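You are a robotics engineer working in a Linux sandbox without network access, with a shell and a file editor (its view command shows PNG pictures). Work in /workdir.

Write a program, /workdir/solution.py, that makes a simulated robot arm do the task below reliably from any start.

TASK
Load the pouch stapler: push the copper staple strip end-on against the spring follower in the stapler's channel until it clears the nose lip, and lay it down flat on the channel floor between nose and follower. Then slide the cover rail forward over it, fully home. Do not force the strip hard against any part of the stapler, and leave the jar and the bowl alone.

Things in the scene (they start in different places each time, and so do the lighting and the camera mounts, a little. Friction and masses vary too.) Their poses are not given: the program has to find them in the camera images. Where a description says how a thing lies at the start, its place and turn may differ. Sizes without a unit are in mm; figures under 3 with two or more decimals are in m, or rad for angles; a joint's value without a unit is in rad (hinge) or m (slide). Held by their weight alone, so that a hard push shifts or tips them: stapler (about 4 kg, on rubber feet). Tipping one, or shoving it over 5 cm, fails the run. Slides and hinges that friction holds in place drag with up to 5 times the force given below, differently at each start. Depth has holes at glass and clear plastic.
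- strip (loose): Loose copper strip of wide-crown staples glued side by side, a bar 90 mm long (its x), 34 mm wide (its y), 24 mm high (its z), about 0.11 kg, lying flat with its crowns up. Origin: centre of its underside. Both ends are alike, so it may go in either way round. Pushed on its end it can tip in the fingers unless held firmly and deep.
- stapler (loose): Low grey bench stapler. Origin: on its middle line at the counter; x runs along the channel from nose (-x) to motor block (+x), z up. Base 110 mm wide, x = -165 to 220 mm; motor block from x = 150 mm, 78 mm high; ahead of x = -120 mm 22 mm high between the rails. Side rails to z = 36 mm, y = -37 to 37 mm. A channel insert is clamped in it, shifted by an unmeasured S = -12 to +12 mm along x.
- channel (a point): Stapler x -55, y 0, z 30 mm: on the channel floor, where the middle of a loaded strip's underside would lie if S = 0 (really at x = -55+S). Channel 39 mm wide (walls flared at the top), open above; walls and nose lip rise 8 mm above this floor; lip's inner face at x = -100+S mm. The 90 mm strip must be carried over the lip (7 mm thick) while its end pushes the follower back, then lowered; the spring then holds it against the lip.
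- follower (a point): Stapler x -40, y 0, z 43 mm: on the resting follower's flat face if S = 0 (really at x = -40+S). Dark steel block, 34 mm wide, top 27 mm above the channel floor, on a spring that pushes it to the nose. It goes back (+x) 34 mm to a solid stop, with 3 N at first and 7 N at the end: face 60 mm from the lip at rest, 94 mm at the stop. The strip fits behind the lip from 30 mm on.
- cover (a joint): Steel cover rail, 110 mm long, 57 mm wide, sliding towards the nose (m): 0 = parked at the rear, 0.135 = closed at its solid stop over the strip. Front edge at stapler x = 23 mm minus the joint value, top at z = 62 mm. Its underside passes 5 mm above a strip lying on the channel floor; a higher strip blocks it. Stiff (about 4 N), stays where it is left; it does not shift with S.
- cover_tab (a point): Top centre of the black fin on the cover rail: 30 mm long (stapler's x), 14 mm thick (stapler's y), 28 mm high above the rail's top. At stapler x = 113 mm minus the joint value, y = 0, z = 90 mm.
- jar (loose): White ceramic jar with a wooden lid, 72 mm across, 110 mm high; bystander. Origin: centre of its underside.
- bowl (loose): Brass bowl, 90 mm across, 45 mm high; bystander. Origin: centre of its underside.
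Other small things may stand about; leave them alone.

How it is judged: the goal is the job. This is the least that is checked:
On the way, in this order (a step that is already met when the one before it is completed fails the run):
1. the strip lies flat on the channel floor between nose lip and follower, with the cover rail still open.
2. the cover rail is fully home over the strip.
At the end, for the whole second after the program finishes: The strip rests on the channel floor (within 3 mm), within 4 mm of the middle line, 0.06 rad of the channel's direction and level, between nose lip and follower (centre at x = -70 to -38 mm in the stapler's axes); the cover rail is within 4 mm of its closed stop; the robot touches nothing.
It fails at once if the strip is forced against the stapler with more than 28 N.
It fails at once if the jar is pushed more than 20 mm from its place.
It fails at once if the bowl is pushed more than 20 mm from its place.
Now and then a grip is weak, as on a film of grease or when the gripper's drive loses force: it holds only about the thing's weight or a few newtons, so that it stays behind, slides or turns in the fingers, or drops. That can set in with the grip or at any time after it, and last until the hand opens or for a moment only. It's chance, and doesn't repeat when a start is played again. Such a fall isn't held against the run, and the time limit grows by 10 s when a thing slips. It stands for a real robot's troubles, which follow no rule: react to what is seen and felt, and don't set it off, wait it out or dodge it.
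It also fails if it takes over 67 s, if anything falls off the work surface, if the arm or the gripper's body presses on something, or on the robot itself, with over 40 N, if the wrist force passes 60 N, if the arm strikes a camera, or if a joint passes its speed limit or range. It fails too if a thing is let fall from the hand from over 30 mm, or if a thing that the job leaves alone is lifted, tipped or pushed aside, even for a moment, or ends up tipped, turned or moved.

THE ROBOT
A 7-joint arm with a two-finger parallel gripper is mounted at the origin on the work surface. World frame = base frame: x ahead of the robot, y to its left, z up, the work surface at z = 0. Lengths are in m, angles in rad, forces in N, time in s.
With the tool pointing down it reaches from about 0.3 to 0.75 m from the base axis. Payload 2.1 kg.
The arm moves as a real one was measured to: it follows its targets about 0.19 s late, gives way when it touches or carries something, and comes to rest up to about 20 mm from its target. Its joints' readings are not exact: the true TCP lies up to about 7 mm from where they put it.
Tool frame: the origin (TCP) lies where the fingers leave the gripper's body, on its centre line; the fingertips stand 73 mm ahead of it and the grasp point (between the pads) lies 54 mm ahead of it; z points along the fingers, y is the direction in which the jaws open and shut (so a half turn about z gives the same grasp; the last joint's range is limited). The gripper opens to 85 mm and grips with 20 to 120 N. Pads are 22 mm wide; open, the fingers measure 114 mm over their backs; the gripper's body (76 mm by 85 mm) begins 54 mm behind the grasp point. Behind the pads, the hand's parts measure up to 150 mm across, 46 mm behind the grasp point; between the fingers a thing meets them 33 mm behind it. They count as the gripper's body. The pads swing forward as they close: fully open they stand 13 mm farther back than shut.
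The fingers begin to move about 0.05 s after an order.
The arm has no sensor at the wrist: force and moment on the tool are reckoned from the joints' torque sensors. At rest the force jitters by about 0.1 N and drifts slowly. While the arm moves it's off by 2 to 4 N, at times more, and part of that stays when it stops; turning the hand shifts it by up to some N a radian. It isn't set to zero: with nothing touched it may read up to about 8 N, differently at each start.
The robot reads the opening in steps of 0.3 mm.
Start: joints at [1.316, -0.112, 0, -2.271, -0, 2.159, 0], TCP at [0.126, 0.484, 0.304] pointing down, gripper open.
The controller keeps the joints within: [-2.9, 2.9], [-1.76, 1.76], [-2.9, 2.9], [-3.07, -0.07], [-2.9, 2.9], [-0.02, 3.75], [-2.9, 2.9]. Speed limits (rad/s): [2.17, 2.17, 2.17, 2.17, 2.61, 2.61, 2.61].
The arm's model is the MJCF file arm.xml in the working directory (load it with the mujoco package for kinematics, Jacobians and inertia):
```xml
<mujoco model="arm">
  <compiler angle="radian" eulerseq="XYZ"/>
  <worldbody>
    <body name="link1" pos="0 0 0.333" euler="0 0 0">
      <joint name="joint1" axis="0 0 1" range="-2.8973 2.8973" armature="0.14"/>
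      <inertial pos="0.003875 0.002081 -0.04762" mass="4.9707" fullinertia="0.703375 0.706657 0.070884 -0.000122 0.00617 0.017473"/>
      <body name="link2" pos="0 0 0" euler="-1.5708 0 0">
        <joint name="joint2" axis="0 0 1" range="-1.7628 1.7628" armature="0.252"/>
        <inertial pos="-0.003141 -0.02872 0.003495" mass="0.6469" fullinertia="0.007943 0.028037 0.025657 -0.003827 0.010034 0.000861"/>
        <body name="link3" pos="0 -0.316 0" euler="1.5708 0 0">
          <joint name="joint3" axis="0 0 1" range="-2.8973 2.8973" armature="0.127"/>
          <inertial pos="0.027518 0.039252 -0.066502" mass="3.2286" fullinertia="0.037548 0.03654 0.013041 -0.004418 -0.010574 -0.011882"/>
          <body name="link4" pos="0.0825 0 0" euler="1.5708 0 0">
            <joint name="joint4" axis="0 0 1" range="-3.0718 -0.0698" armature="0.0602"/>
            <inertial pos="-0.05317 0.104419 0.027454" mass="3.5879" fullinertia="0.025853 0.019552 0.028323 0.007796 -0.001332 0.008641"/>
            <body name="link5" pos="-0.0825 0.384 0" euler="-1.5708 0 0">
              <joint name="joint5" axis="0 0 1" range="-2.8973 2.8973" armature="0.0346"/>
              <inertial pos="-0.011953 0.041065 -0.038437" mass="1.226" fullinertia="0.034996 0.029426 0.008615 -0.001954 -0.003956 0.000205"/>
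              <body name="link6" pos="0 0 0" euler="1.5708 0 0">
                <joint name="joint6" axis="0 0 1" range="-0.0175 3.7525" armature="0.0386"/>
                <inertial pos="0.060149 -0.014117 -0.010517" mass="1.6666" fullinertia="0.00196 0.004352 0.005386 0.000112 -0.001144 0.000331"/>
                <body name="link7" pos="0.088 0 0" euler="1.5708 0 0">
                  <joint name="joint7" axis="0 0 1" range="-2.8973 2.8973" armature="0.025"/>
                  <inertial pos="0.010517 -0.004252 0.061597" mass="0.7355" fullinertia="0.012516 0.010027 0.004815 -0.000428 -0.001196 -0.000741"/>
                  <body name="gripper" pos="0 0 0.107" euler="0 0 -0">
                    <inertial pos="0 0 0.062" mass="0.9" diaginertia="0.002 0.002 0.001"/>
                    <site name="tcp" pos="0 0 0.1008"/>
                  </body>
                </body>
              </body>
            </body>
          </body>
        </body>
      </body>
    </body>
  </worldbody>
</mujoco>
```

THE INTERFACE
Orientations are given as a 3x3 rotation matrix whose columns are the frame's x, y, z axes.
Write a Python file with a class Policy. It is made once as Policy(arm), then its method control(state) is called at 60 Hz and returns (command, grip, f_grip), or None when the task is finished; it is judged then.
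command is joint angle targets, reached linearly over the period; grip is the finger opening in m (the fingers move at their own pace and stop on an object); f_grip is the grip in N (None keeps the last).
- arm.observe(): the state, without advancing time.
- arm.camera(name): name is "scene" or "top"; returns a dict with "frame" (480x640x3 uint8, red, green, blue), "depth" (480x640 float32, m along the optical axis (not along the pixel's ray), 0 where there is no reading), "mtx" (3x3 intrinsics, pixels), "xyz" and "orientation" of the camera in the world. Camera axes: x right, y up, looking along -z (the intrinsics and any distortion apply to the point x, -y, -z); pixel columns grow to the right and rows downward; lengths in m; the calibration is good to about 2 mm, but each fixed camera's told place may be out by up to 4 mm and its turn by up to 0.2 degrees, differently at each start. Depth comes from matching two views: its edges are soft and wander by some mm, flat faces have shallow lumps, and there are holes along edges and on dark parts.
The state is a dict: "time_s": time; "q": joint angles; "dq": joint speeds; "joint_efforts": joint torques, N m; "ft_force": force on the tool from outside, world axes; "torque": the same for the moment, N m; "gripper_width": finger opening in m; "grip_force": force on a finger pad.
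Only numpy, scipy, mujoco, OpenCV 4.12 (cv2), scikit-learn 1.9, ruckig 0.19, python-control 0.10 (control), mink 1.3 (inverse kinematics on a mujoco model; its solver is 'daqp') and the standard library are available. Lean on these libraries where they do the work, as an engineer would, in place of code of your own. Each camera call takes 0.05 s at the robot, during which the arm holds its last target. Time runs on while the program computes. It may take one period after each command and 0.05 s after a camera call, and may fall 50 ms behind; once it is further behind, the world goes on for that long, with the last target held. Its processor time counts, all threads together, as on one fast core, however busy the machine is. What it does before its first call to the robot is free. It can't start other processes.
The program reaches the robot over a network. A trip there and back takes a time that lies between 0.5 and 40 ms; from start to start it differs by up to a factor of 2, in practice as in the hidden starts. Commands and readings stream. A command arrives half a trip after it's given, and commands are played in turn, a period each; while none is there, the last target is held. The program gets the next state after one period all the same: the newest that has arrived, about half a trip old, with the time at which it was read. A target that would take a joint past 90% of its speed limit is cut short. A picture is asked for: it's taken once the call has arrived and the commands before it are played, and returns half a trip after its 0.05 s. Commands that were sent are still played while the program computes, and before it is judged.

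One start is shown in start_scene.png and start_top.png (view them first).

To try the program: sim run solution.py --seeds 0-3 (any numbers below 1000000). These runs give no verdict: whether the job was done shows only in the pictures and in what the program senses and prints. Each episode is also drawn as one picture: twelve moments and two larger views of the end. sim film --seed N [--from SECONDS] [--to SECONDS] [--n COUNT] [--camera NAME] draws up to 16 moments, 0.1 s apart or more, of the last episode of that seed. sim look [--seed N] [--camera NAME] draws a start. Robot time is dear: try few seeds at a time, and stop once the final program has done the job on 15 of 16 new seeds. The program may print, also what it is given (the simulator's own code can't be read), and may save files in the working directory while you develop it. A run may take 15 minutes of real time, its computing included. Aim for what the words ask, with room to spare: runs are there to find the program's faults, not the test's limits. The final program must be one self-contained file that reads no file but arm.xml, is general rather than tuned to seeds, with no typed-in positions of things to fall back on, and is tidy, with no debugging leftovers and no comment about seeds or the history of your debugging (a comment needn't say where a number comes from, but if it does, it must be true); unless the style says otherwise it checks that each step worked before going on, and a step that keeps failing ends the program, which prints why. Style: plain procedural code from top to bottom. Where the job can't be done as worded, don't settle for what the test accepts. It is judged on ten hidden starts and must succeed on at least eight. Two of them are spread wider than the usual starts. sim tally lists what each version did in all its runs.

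View /workdir/start_scene.png

View /workdir/start_top.png

```bash
cd /workdir; ls -la; sim --help; sim run --help; sim film --help; sim look --help; nproc; python -V
```

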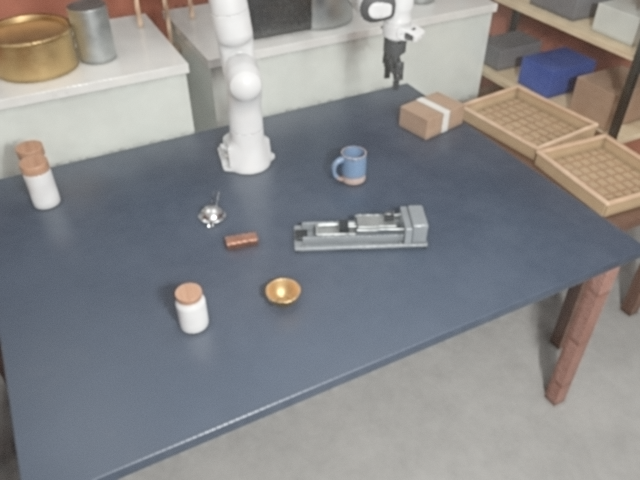

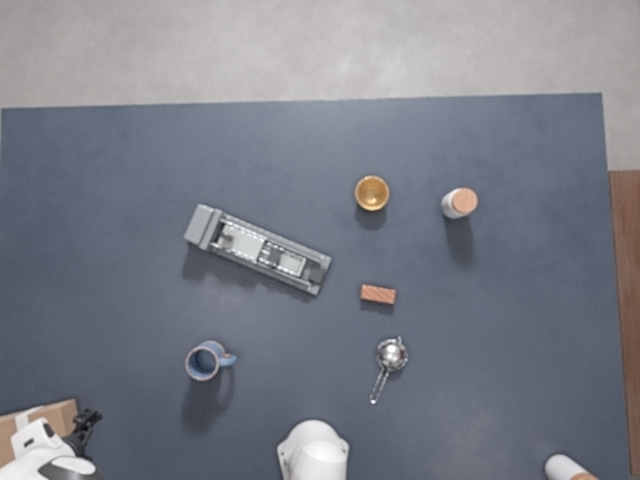

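```text
total 724
drwxr-xr-x  3 agent agent   4096 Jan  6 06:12 .
drwxr-xr-x 23 root  root    4096 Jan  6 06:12 ..
-rw-r--r--  1 agent agent   2532 Jan  1  1970 arm.xml
drwxr-xr-x  2 agent agent   4096 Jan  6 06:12 pics
-rw-r--r--  1 agent agent 358688 Jan  1  1970 start_scene.png
-rw-r--r--  1 agent agent 360553 Jan  1  1970 start_top.png
usage: sim [-h] {run,look,film,tally} ...

positional arguments:
  {run,look,film,tally}

options:
  -h, --help            show this help message and exit
usage: sim run [-h] [--seeds SEEDS] [--film] program

positional arguments:
  program

options:
  -h, --help     show this help message and exit
  --seeds SEEDS
  --film
usage: sim film [-h] [--seed SEED] [--from START] [--to STOP] [--n N]
                [--camera CAMERA]

options:
  -h, --help       show this help message and exit
  --seed SEED
  --from START
  --to STOP
  --n N
  --camera CAMERA
usage: sim look [-h] [--seed SEED] [--camera CAMERA]

options:
  -h, --help       show this help message and exit
  --seed SEED
  --camera CAMERA
4
Python 3.13.15
```

```bash
cd /workdir; mkdir -p data; cat > cap.py <<'E'
import numpy as np, pickle, time, os
class Policy:
    def __init__(s, arm):
        s.arm=arm
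    def control(s, st):
        d={'st':st}
        for n in ('top','scene'):
            d[n]=[s.arm.camera(n) for i in range(4)]
        k=len(os.listdir('/workdir/data'))
        pickle.dump(d,open('/workdir/data/c%d_%d.pkl'%(k,time.time_ns()%100000),'wb'))
        print(k, st, s.arm.observe()['time_s'])
        for n in ('top','scene'):
            print({k:v for k,v in d[n][0].items() if k not in('frame','depth')})
        return None
E
sim run cap.py --seeds 0-0; ls data pics
```

```text
seed 0: ran (1.77 s)
  peaks (forces smoothed over 0.04 s; joint_speed as a share of its limit): {'wrist_N': 0.03, 'joint_speed': 0.0}
  printed:
    0 {'time_s': 0.0, 'q': array([ 1.31599870e+00, -1.05434070e-01,  2.13966057e-06, -2.27026087e+00,
           -7.55154983e-06,  2.15920867e+00,  2.19810607e-06]), 'dq': array([-0.00111265, -0.00037504, -0.00103569, -0.00037984,  0.00021019,
            0.00117571,  0.00036535]), 'joint_efforts': array([  0.98598155, -28.90391664,   0.85567697,  23.47989406,
             0.9530991 ,   2.15547079,  -0.24855354]), 'ft_force': array([ 2.3655215 ,  2.42130902, -3.92012284]), 'torque': array([ 0.32483256, -0.57905523, -0.16274085]), 'grip_force': 0.0, 'gripper_width': 0.085425} 0.475
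    {'mtx': array([[508.85309486,   0.        , 320.08032196],
           [  0.        , 508.85309486, 229.83834844],
           [  0.        ,   0.        ,   1.        ]]), 'xyz': array([ 0.48503228, -0.02599568,  1.38519224]), 'orientation': array([[-0.005928  ,  0.99633989, -0.08527421],
           [-0.99998092, -0.00575831,  0.00223582],
           [ 0.0017366 ,  0.08528584,  0.99635501]])}
    {'mtx': array([[608.16530665,   0.        , 318.79828908],
           [  0.        , 608.16530665, 244.15048404],
           [  0.        ,   0.        ,   1.        ]]), 'xyz': array([ 1.70246691, -0.62698601,  1.16121803]), 'orientation': array([[ 0.47951118, -0.56976131,  0.66741372],
           [ 0.87753014,  0.30860756, -0.36701802],
           [ 0.00314375,  0.7616649 ,  0.6479635 ]])}
1 run
data:
c0_10460.pkl

pics:
```

```bash
cd /workdir; rm data/*; for s in 0 1 2 3 4 5 6 7 8 9 10 11; do sim run cap.py --seeds $s >/dev/null; done; ls data pics; cat > v.py <<'E'
import pickle,glob,cv2,numpy as np
fs=sorted(glob.glob('data/c*.pkl'),key=lambda f:int(f[6:].split('_')[0]))
D=[pickle.load(open(f,'rb')) for f in fs]
if __name__=='__main__':
  for n in('top','scene'):
    ims=[d[n][0]['frame'][...,::-1] for d in D]
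    cv2.imwrite(f'm_{n}.png',np.vstack([np.hstack(ims[i:i+3]) for i in range(0,12,3)]))
E
python v.py
```

View /workdir/m_top.png

View /workdir/m_scene.png

```text
data:
c0_53598.pkl
c10_46033.pkl
c11_95243.pkl
c1_95765.pkl
c2_99005.pkl
c3_65939.pkl
c4_1129.pkl
c5_55875.pkl
c6_71263.pkl
c7_24069.pkl
c8_21329.pkl
c9_65415.pkl

pics:
```

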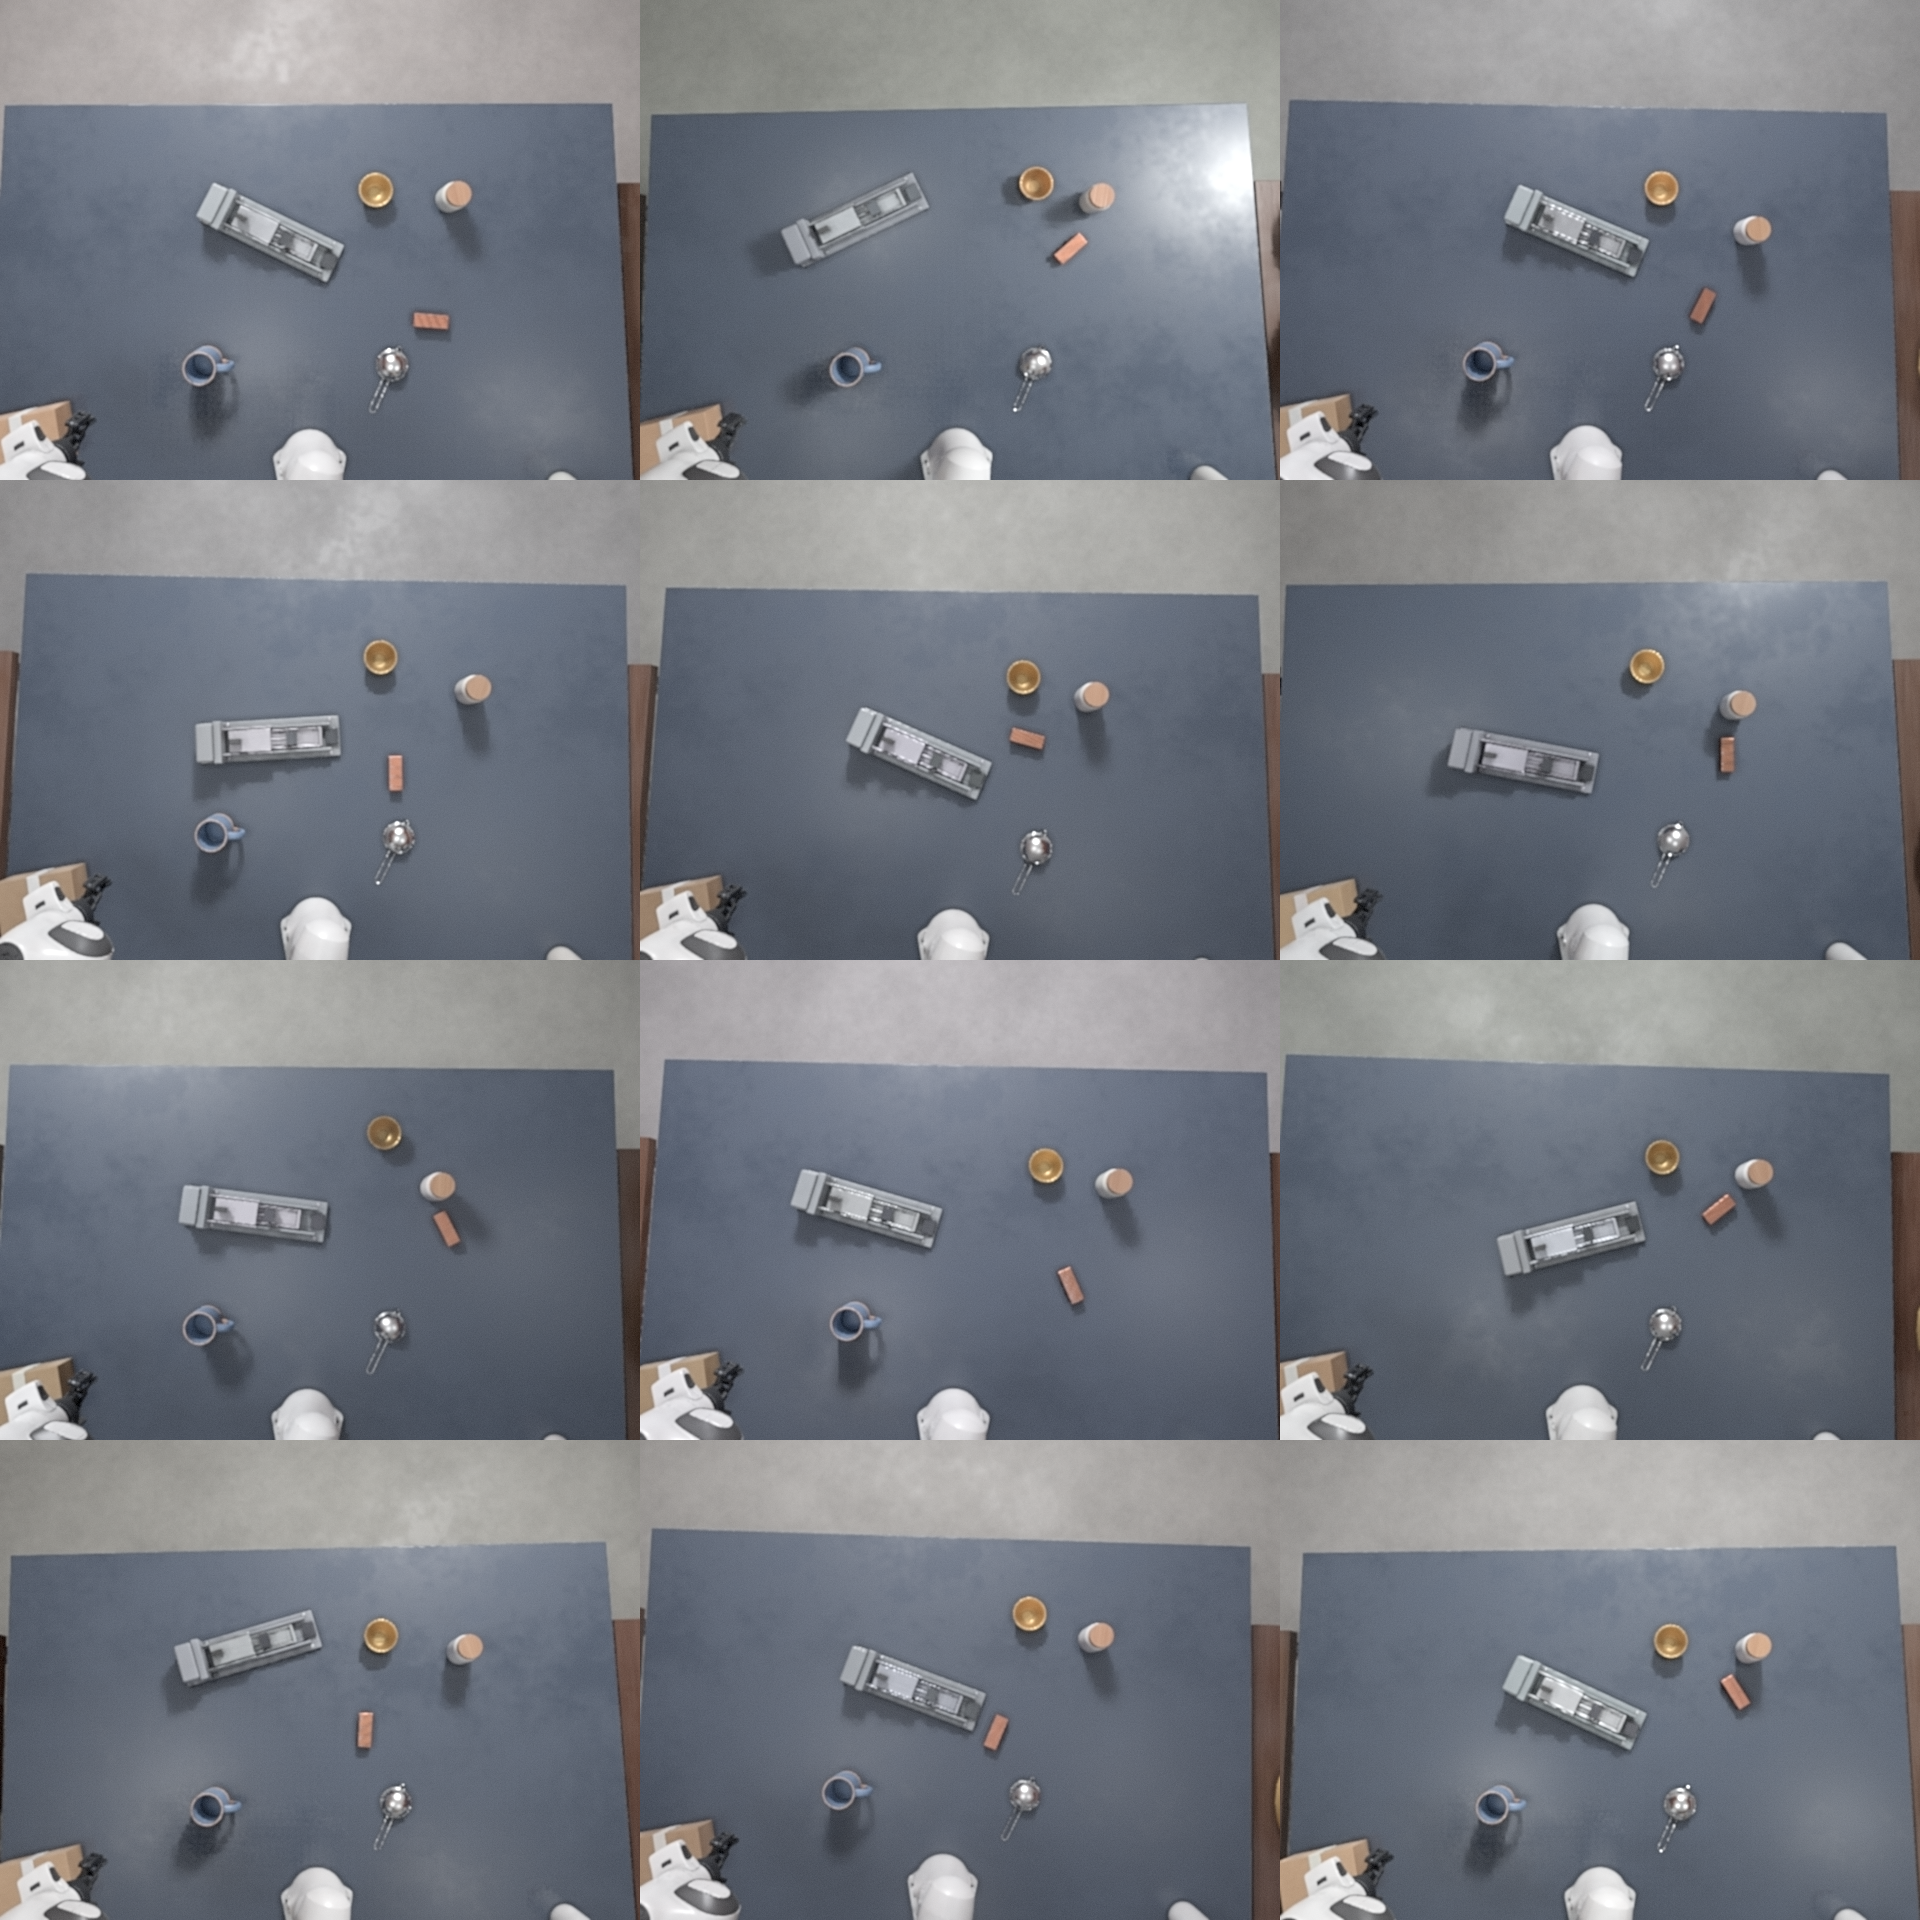

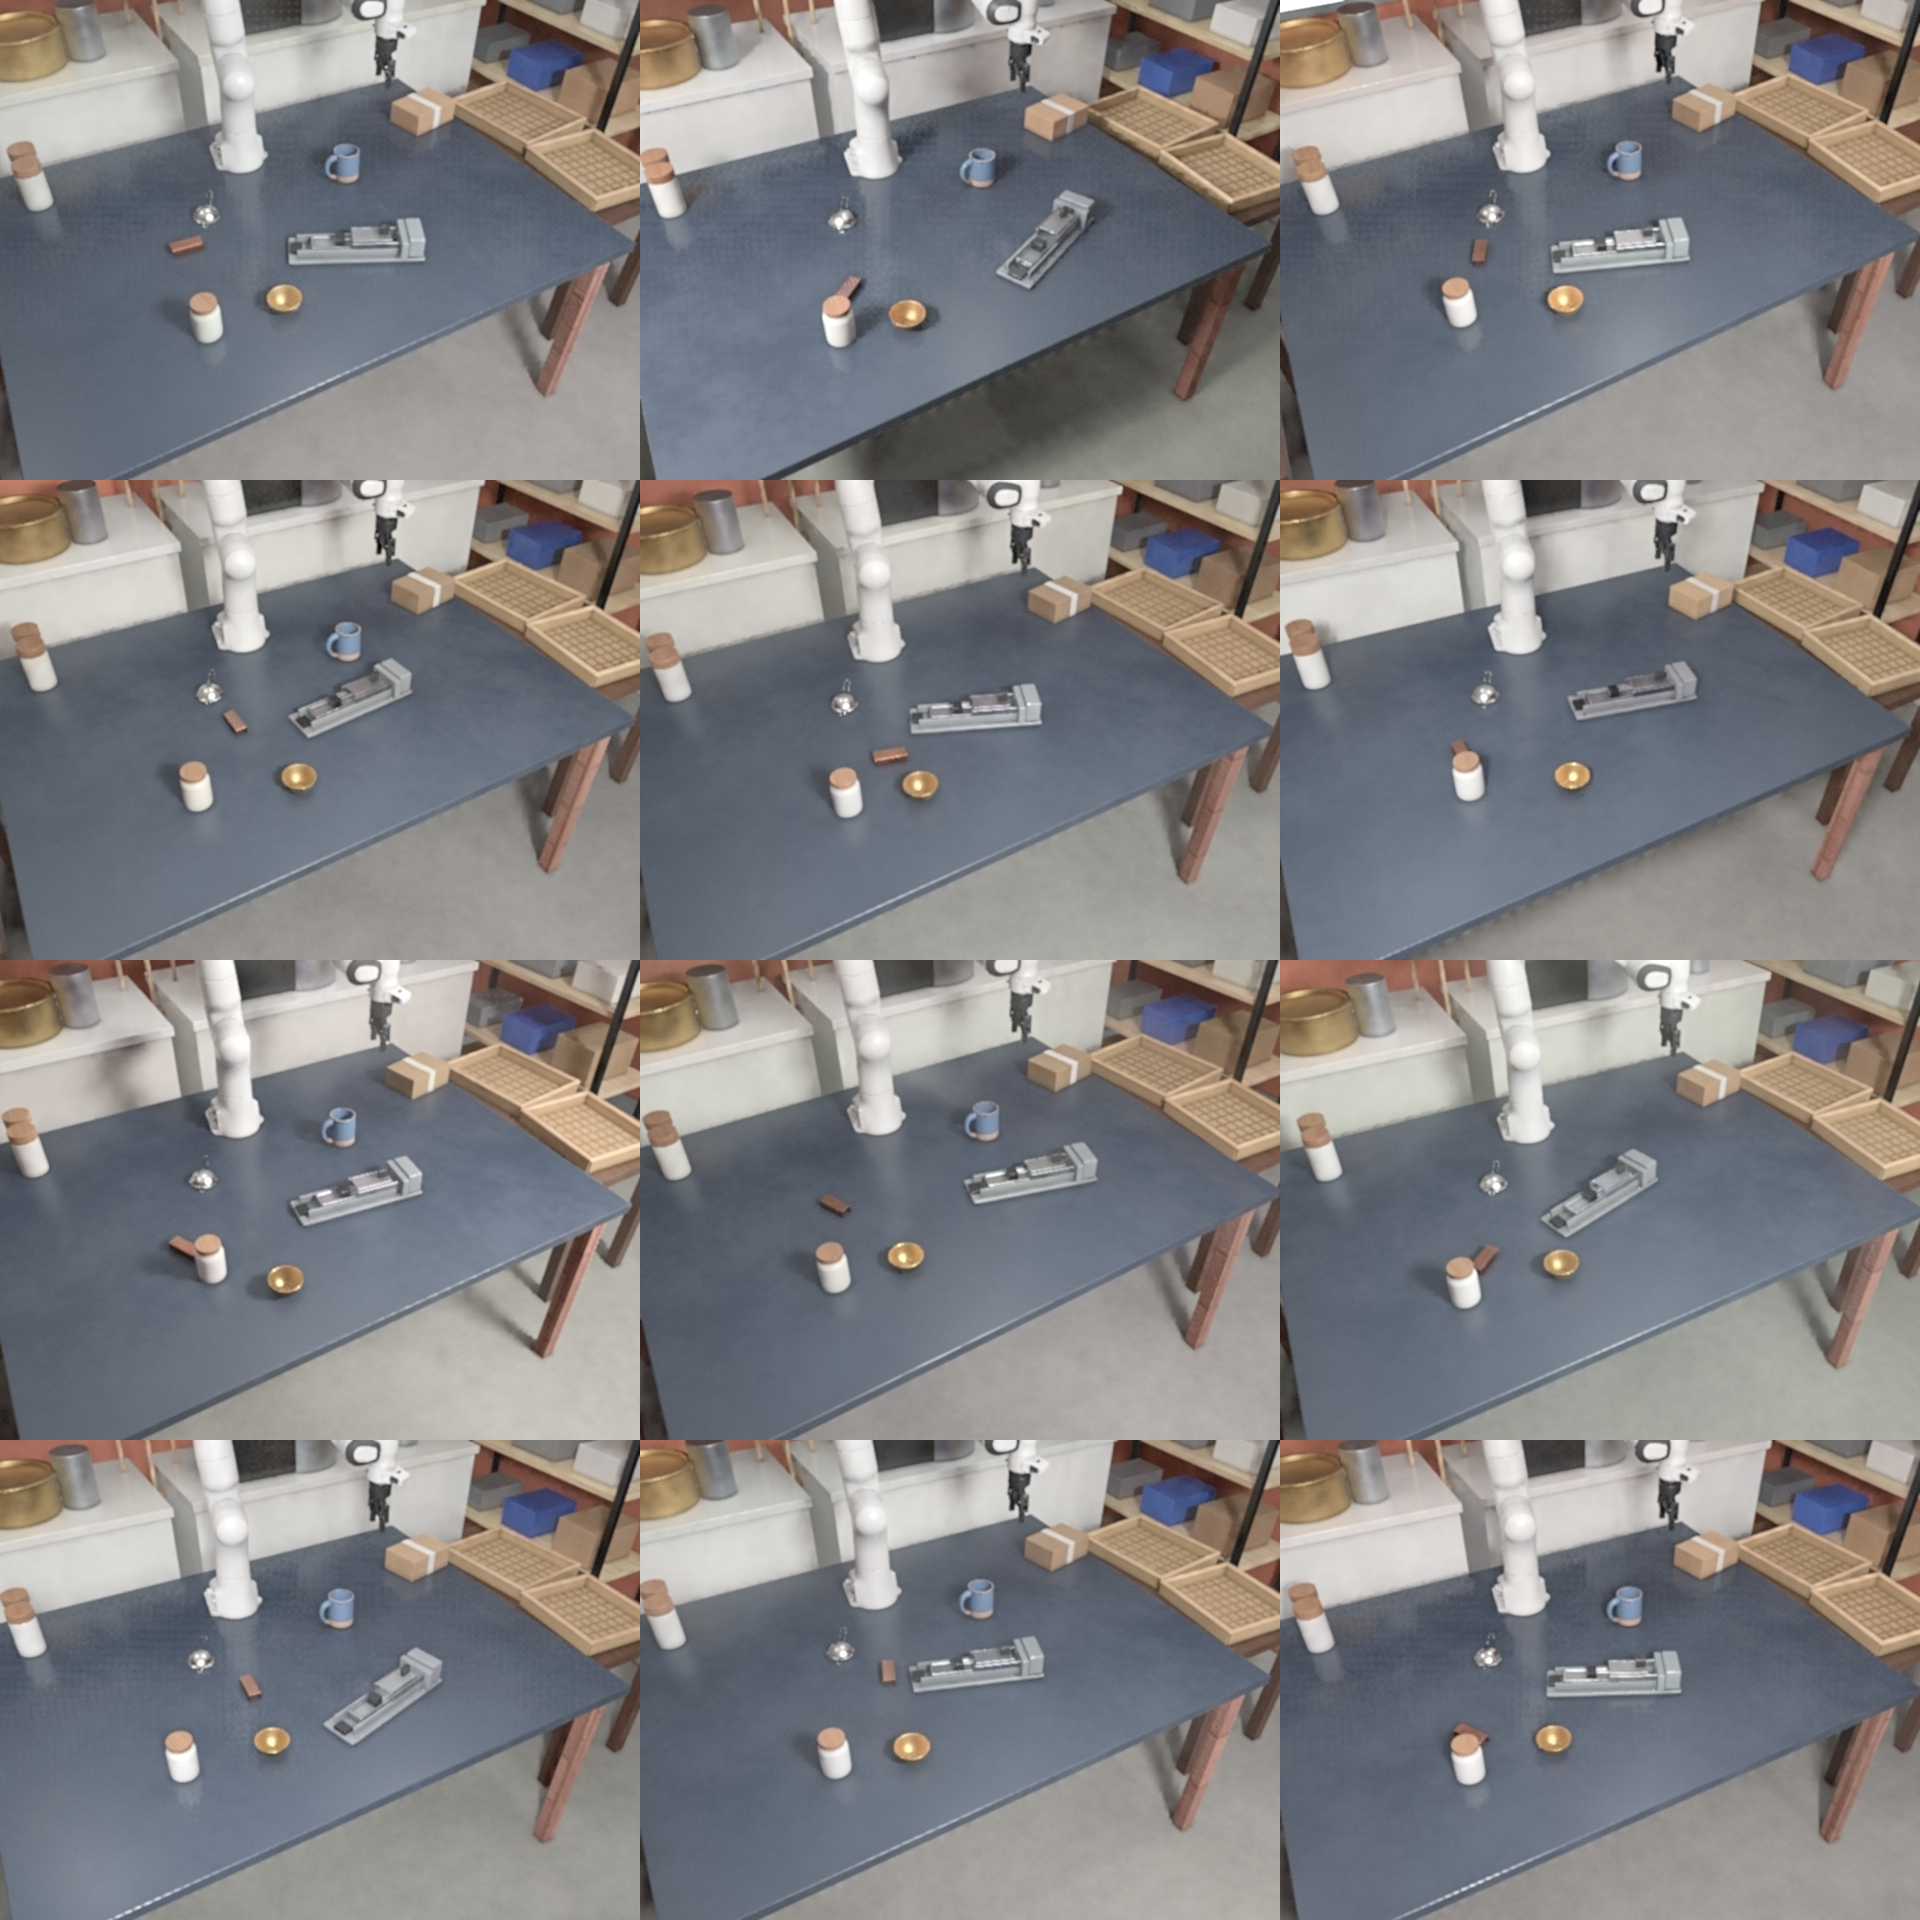

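```bash
cd /workdir; cat > v2.py <<'E'
from v import *
def cloud(c,depth=None):
    d=c['depth'] if depth is None else depth
    K=c['mtx'];v,u=np.mgrid[:480,:640]
    p=np.stack([(u-K[0,2])/K[0,0]*d,-(v-K[1,2])/K[1,1]*d,-d],-1)
    return p@c['orientation'].T+c['xyz']
if __name__=='__main__':
  rows=[]
  for i in (3,5,0):
    cs=D[i]['top']
    im=np.mean([c['frame'] for c in cs],0).astype(np.uint8)[...,::-1]
    P=cloud(cs[0]);z=P[...,2]
    print('tmp noise',np.median(np.abs(cs[0]['depth']-cs[1]['depth'])[150:350,100:500]), np.abs(cs[0]['frame'].astype(float)-cs[1]['frame']).mean(), 'table z',np.median(z[130:400,50:550]),np.std(z[130:160,50:150]))
    zz=cv2.applyColorMap(np.clip((z+.01)/.11*255,0,255).astype(np.uint8),cv2.COLORMAP_TURBO);zz[cs[0]['depth']==0]=0
    x0,y0={3:(185,215),5:(160,235),0:(185,180)}[i]
    f=lambda a,m:cv2.resize(a[y0:y0+105,x0:x0+170],None,fx=5.5,fy=5.5,interpolation=m)
    rows.append(np.hstack([f(im,cv2.INTER_CUBIC),f(zz,cv2.INTER_NEAREST)]))
  cv2.imwrite('z.png',np.vstack(rows))
E
python v2.py; sim look --seed 3 --camera scene; ls pics
```

View /workdir/z.png

```text
tmp noise 0.0032272935 1.9473209635416666 table z -0.0021042033184633935 0.06841273123782375
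tmp noise 0.0031174421 2.0416351996527777 table z 0.007083165811453851 0.08420988305454735
tmp noise 0.0030926466 1.8940212673611112 table z 0.002437155245040623 0.08363161483017663
picture: /workdir/pics/look_1.png
look_1.png
```

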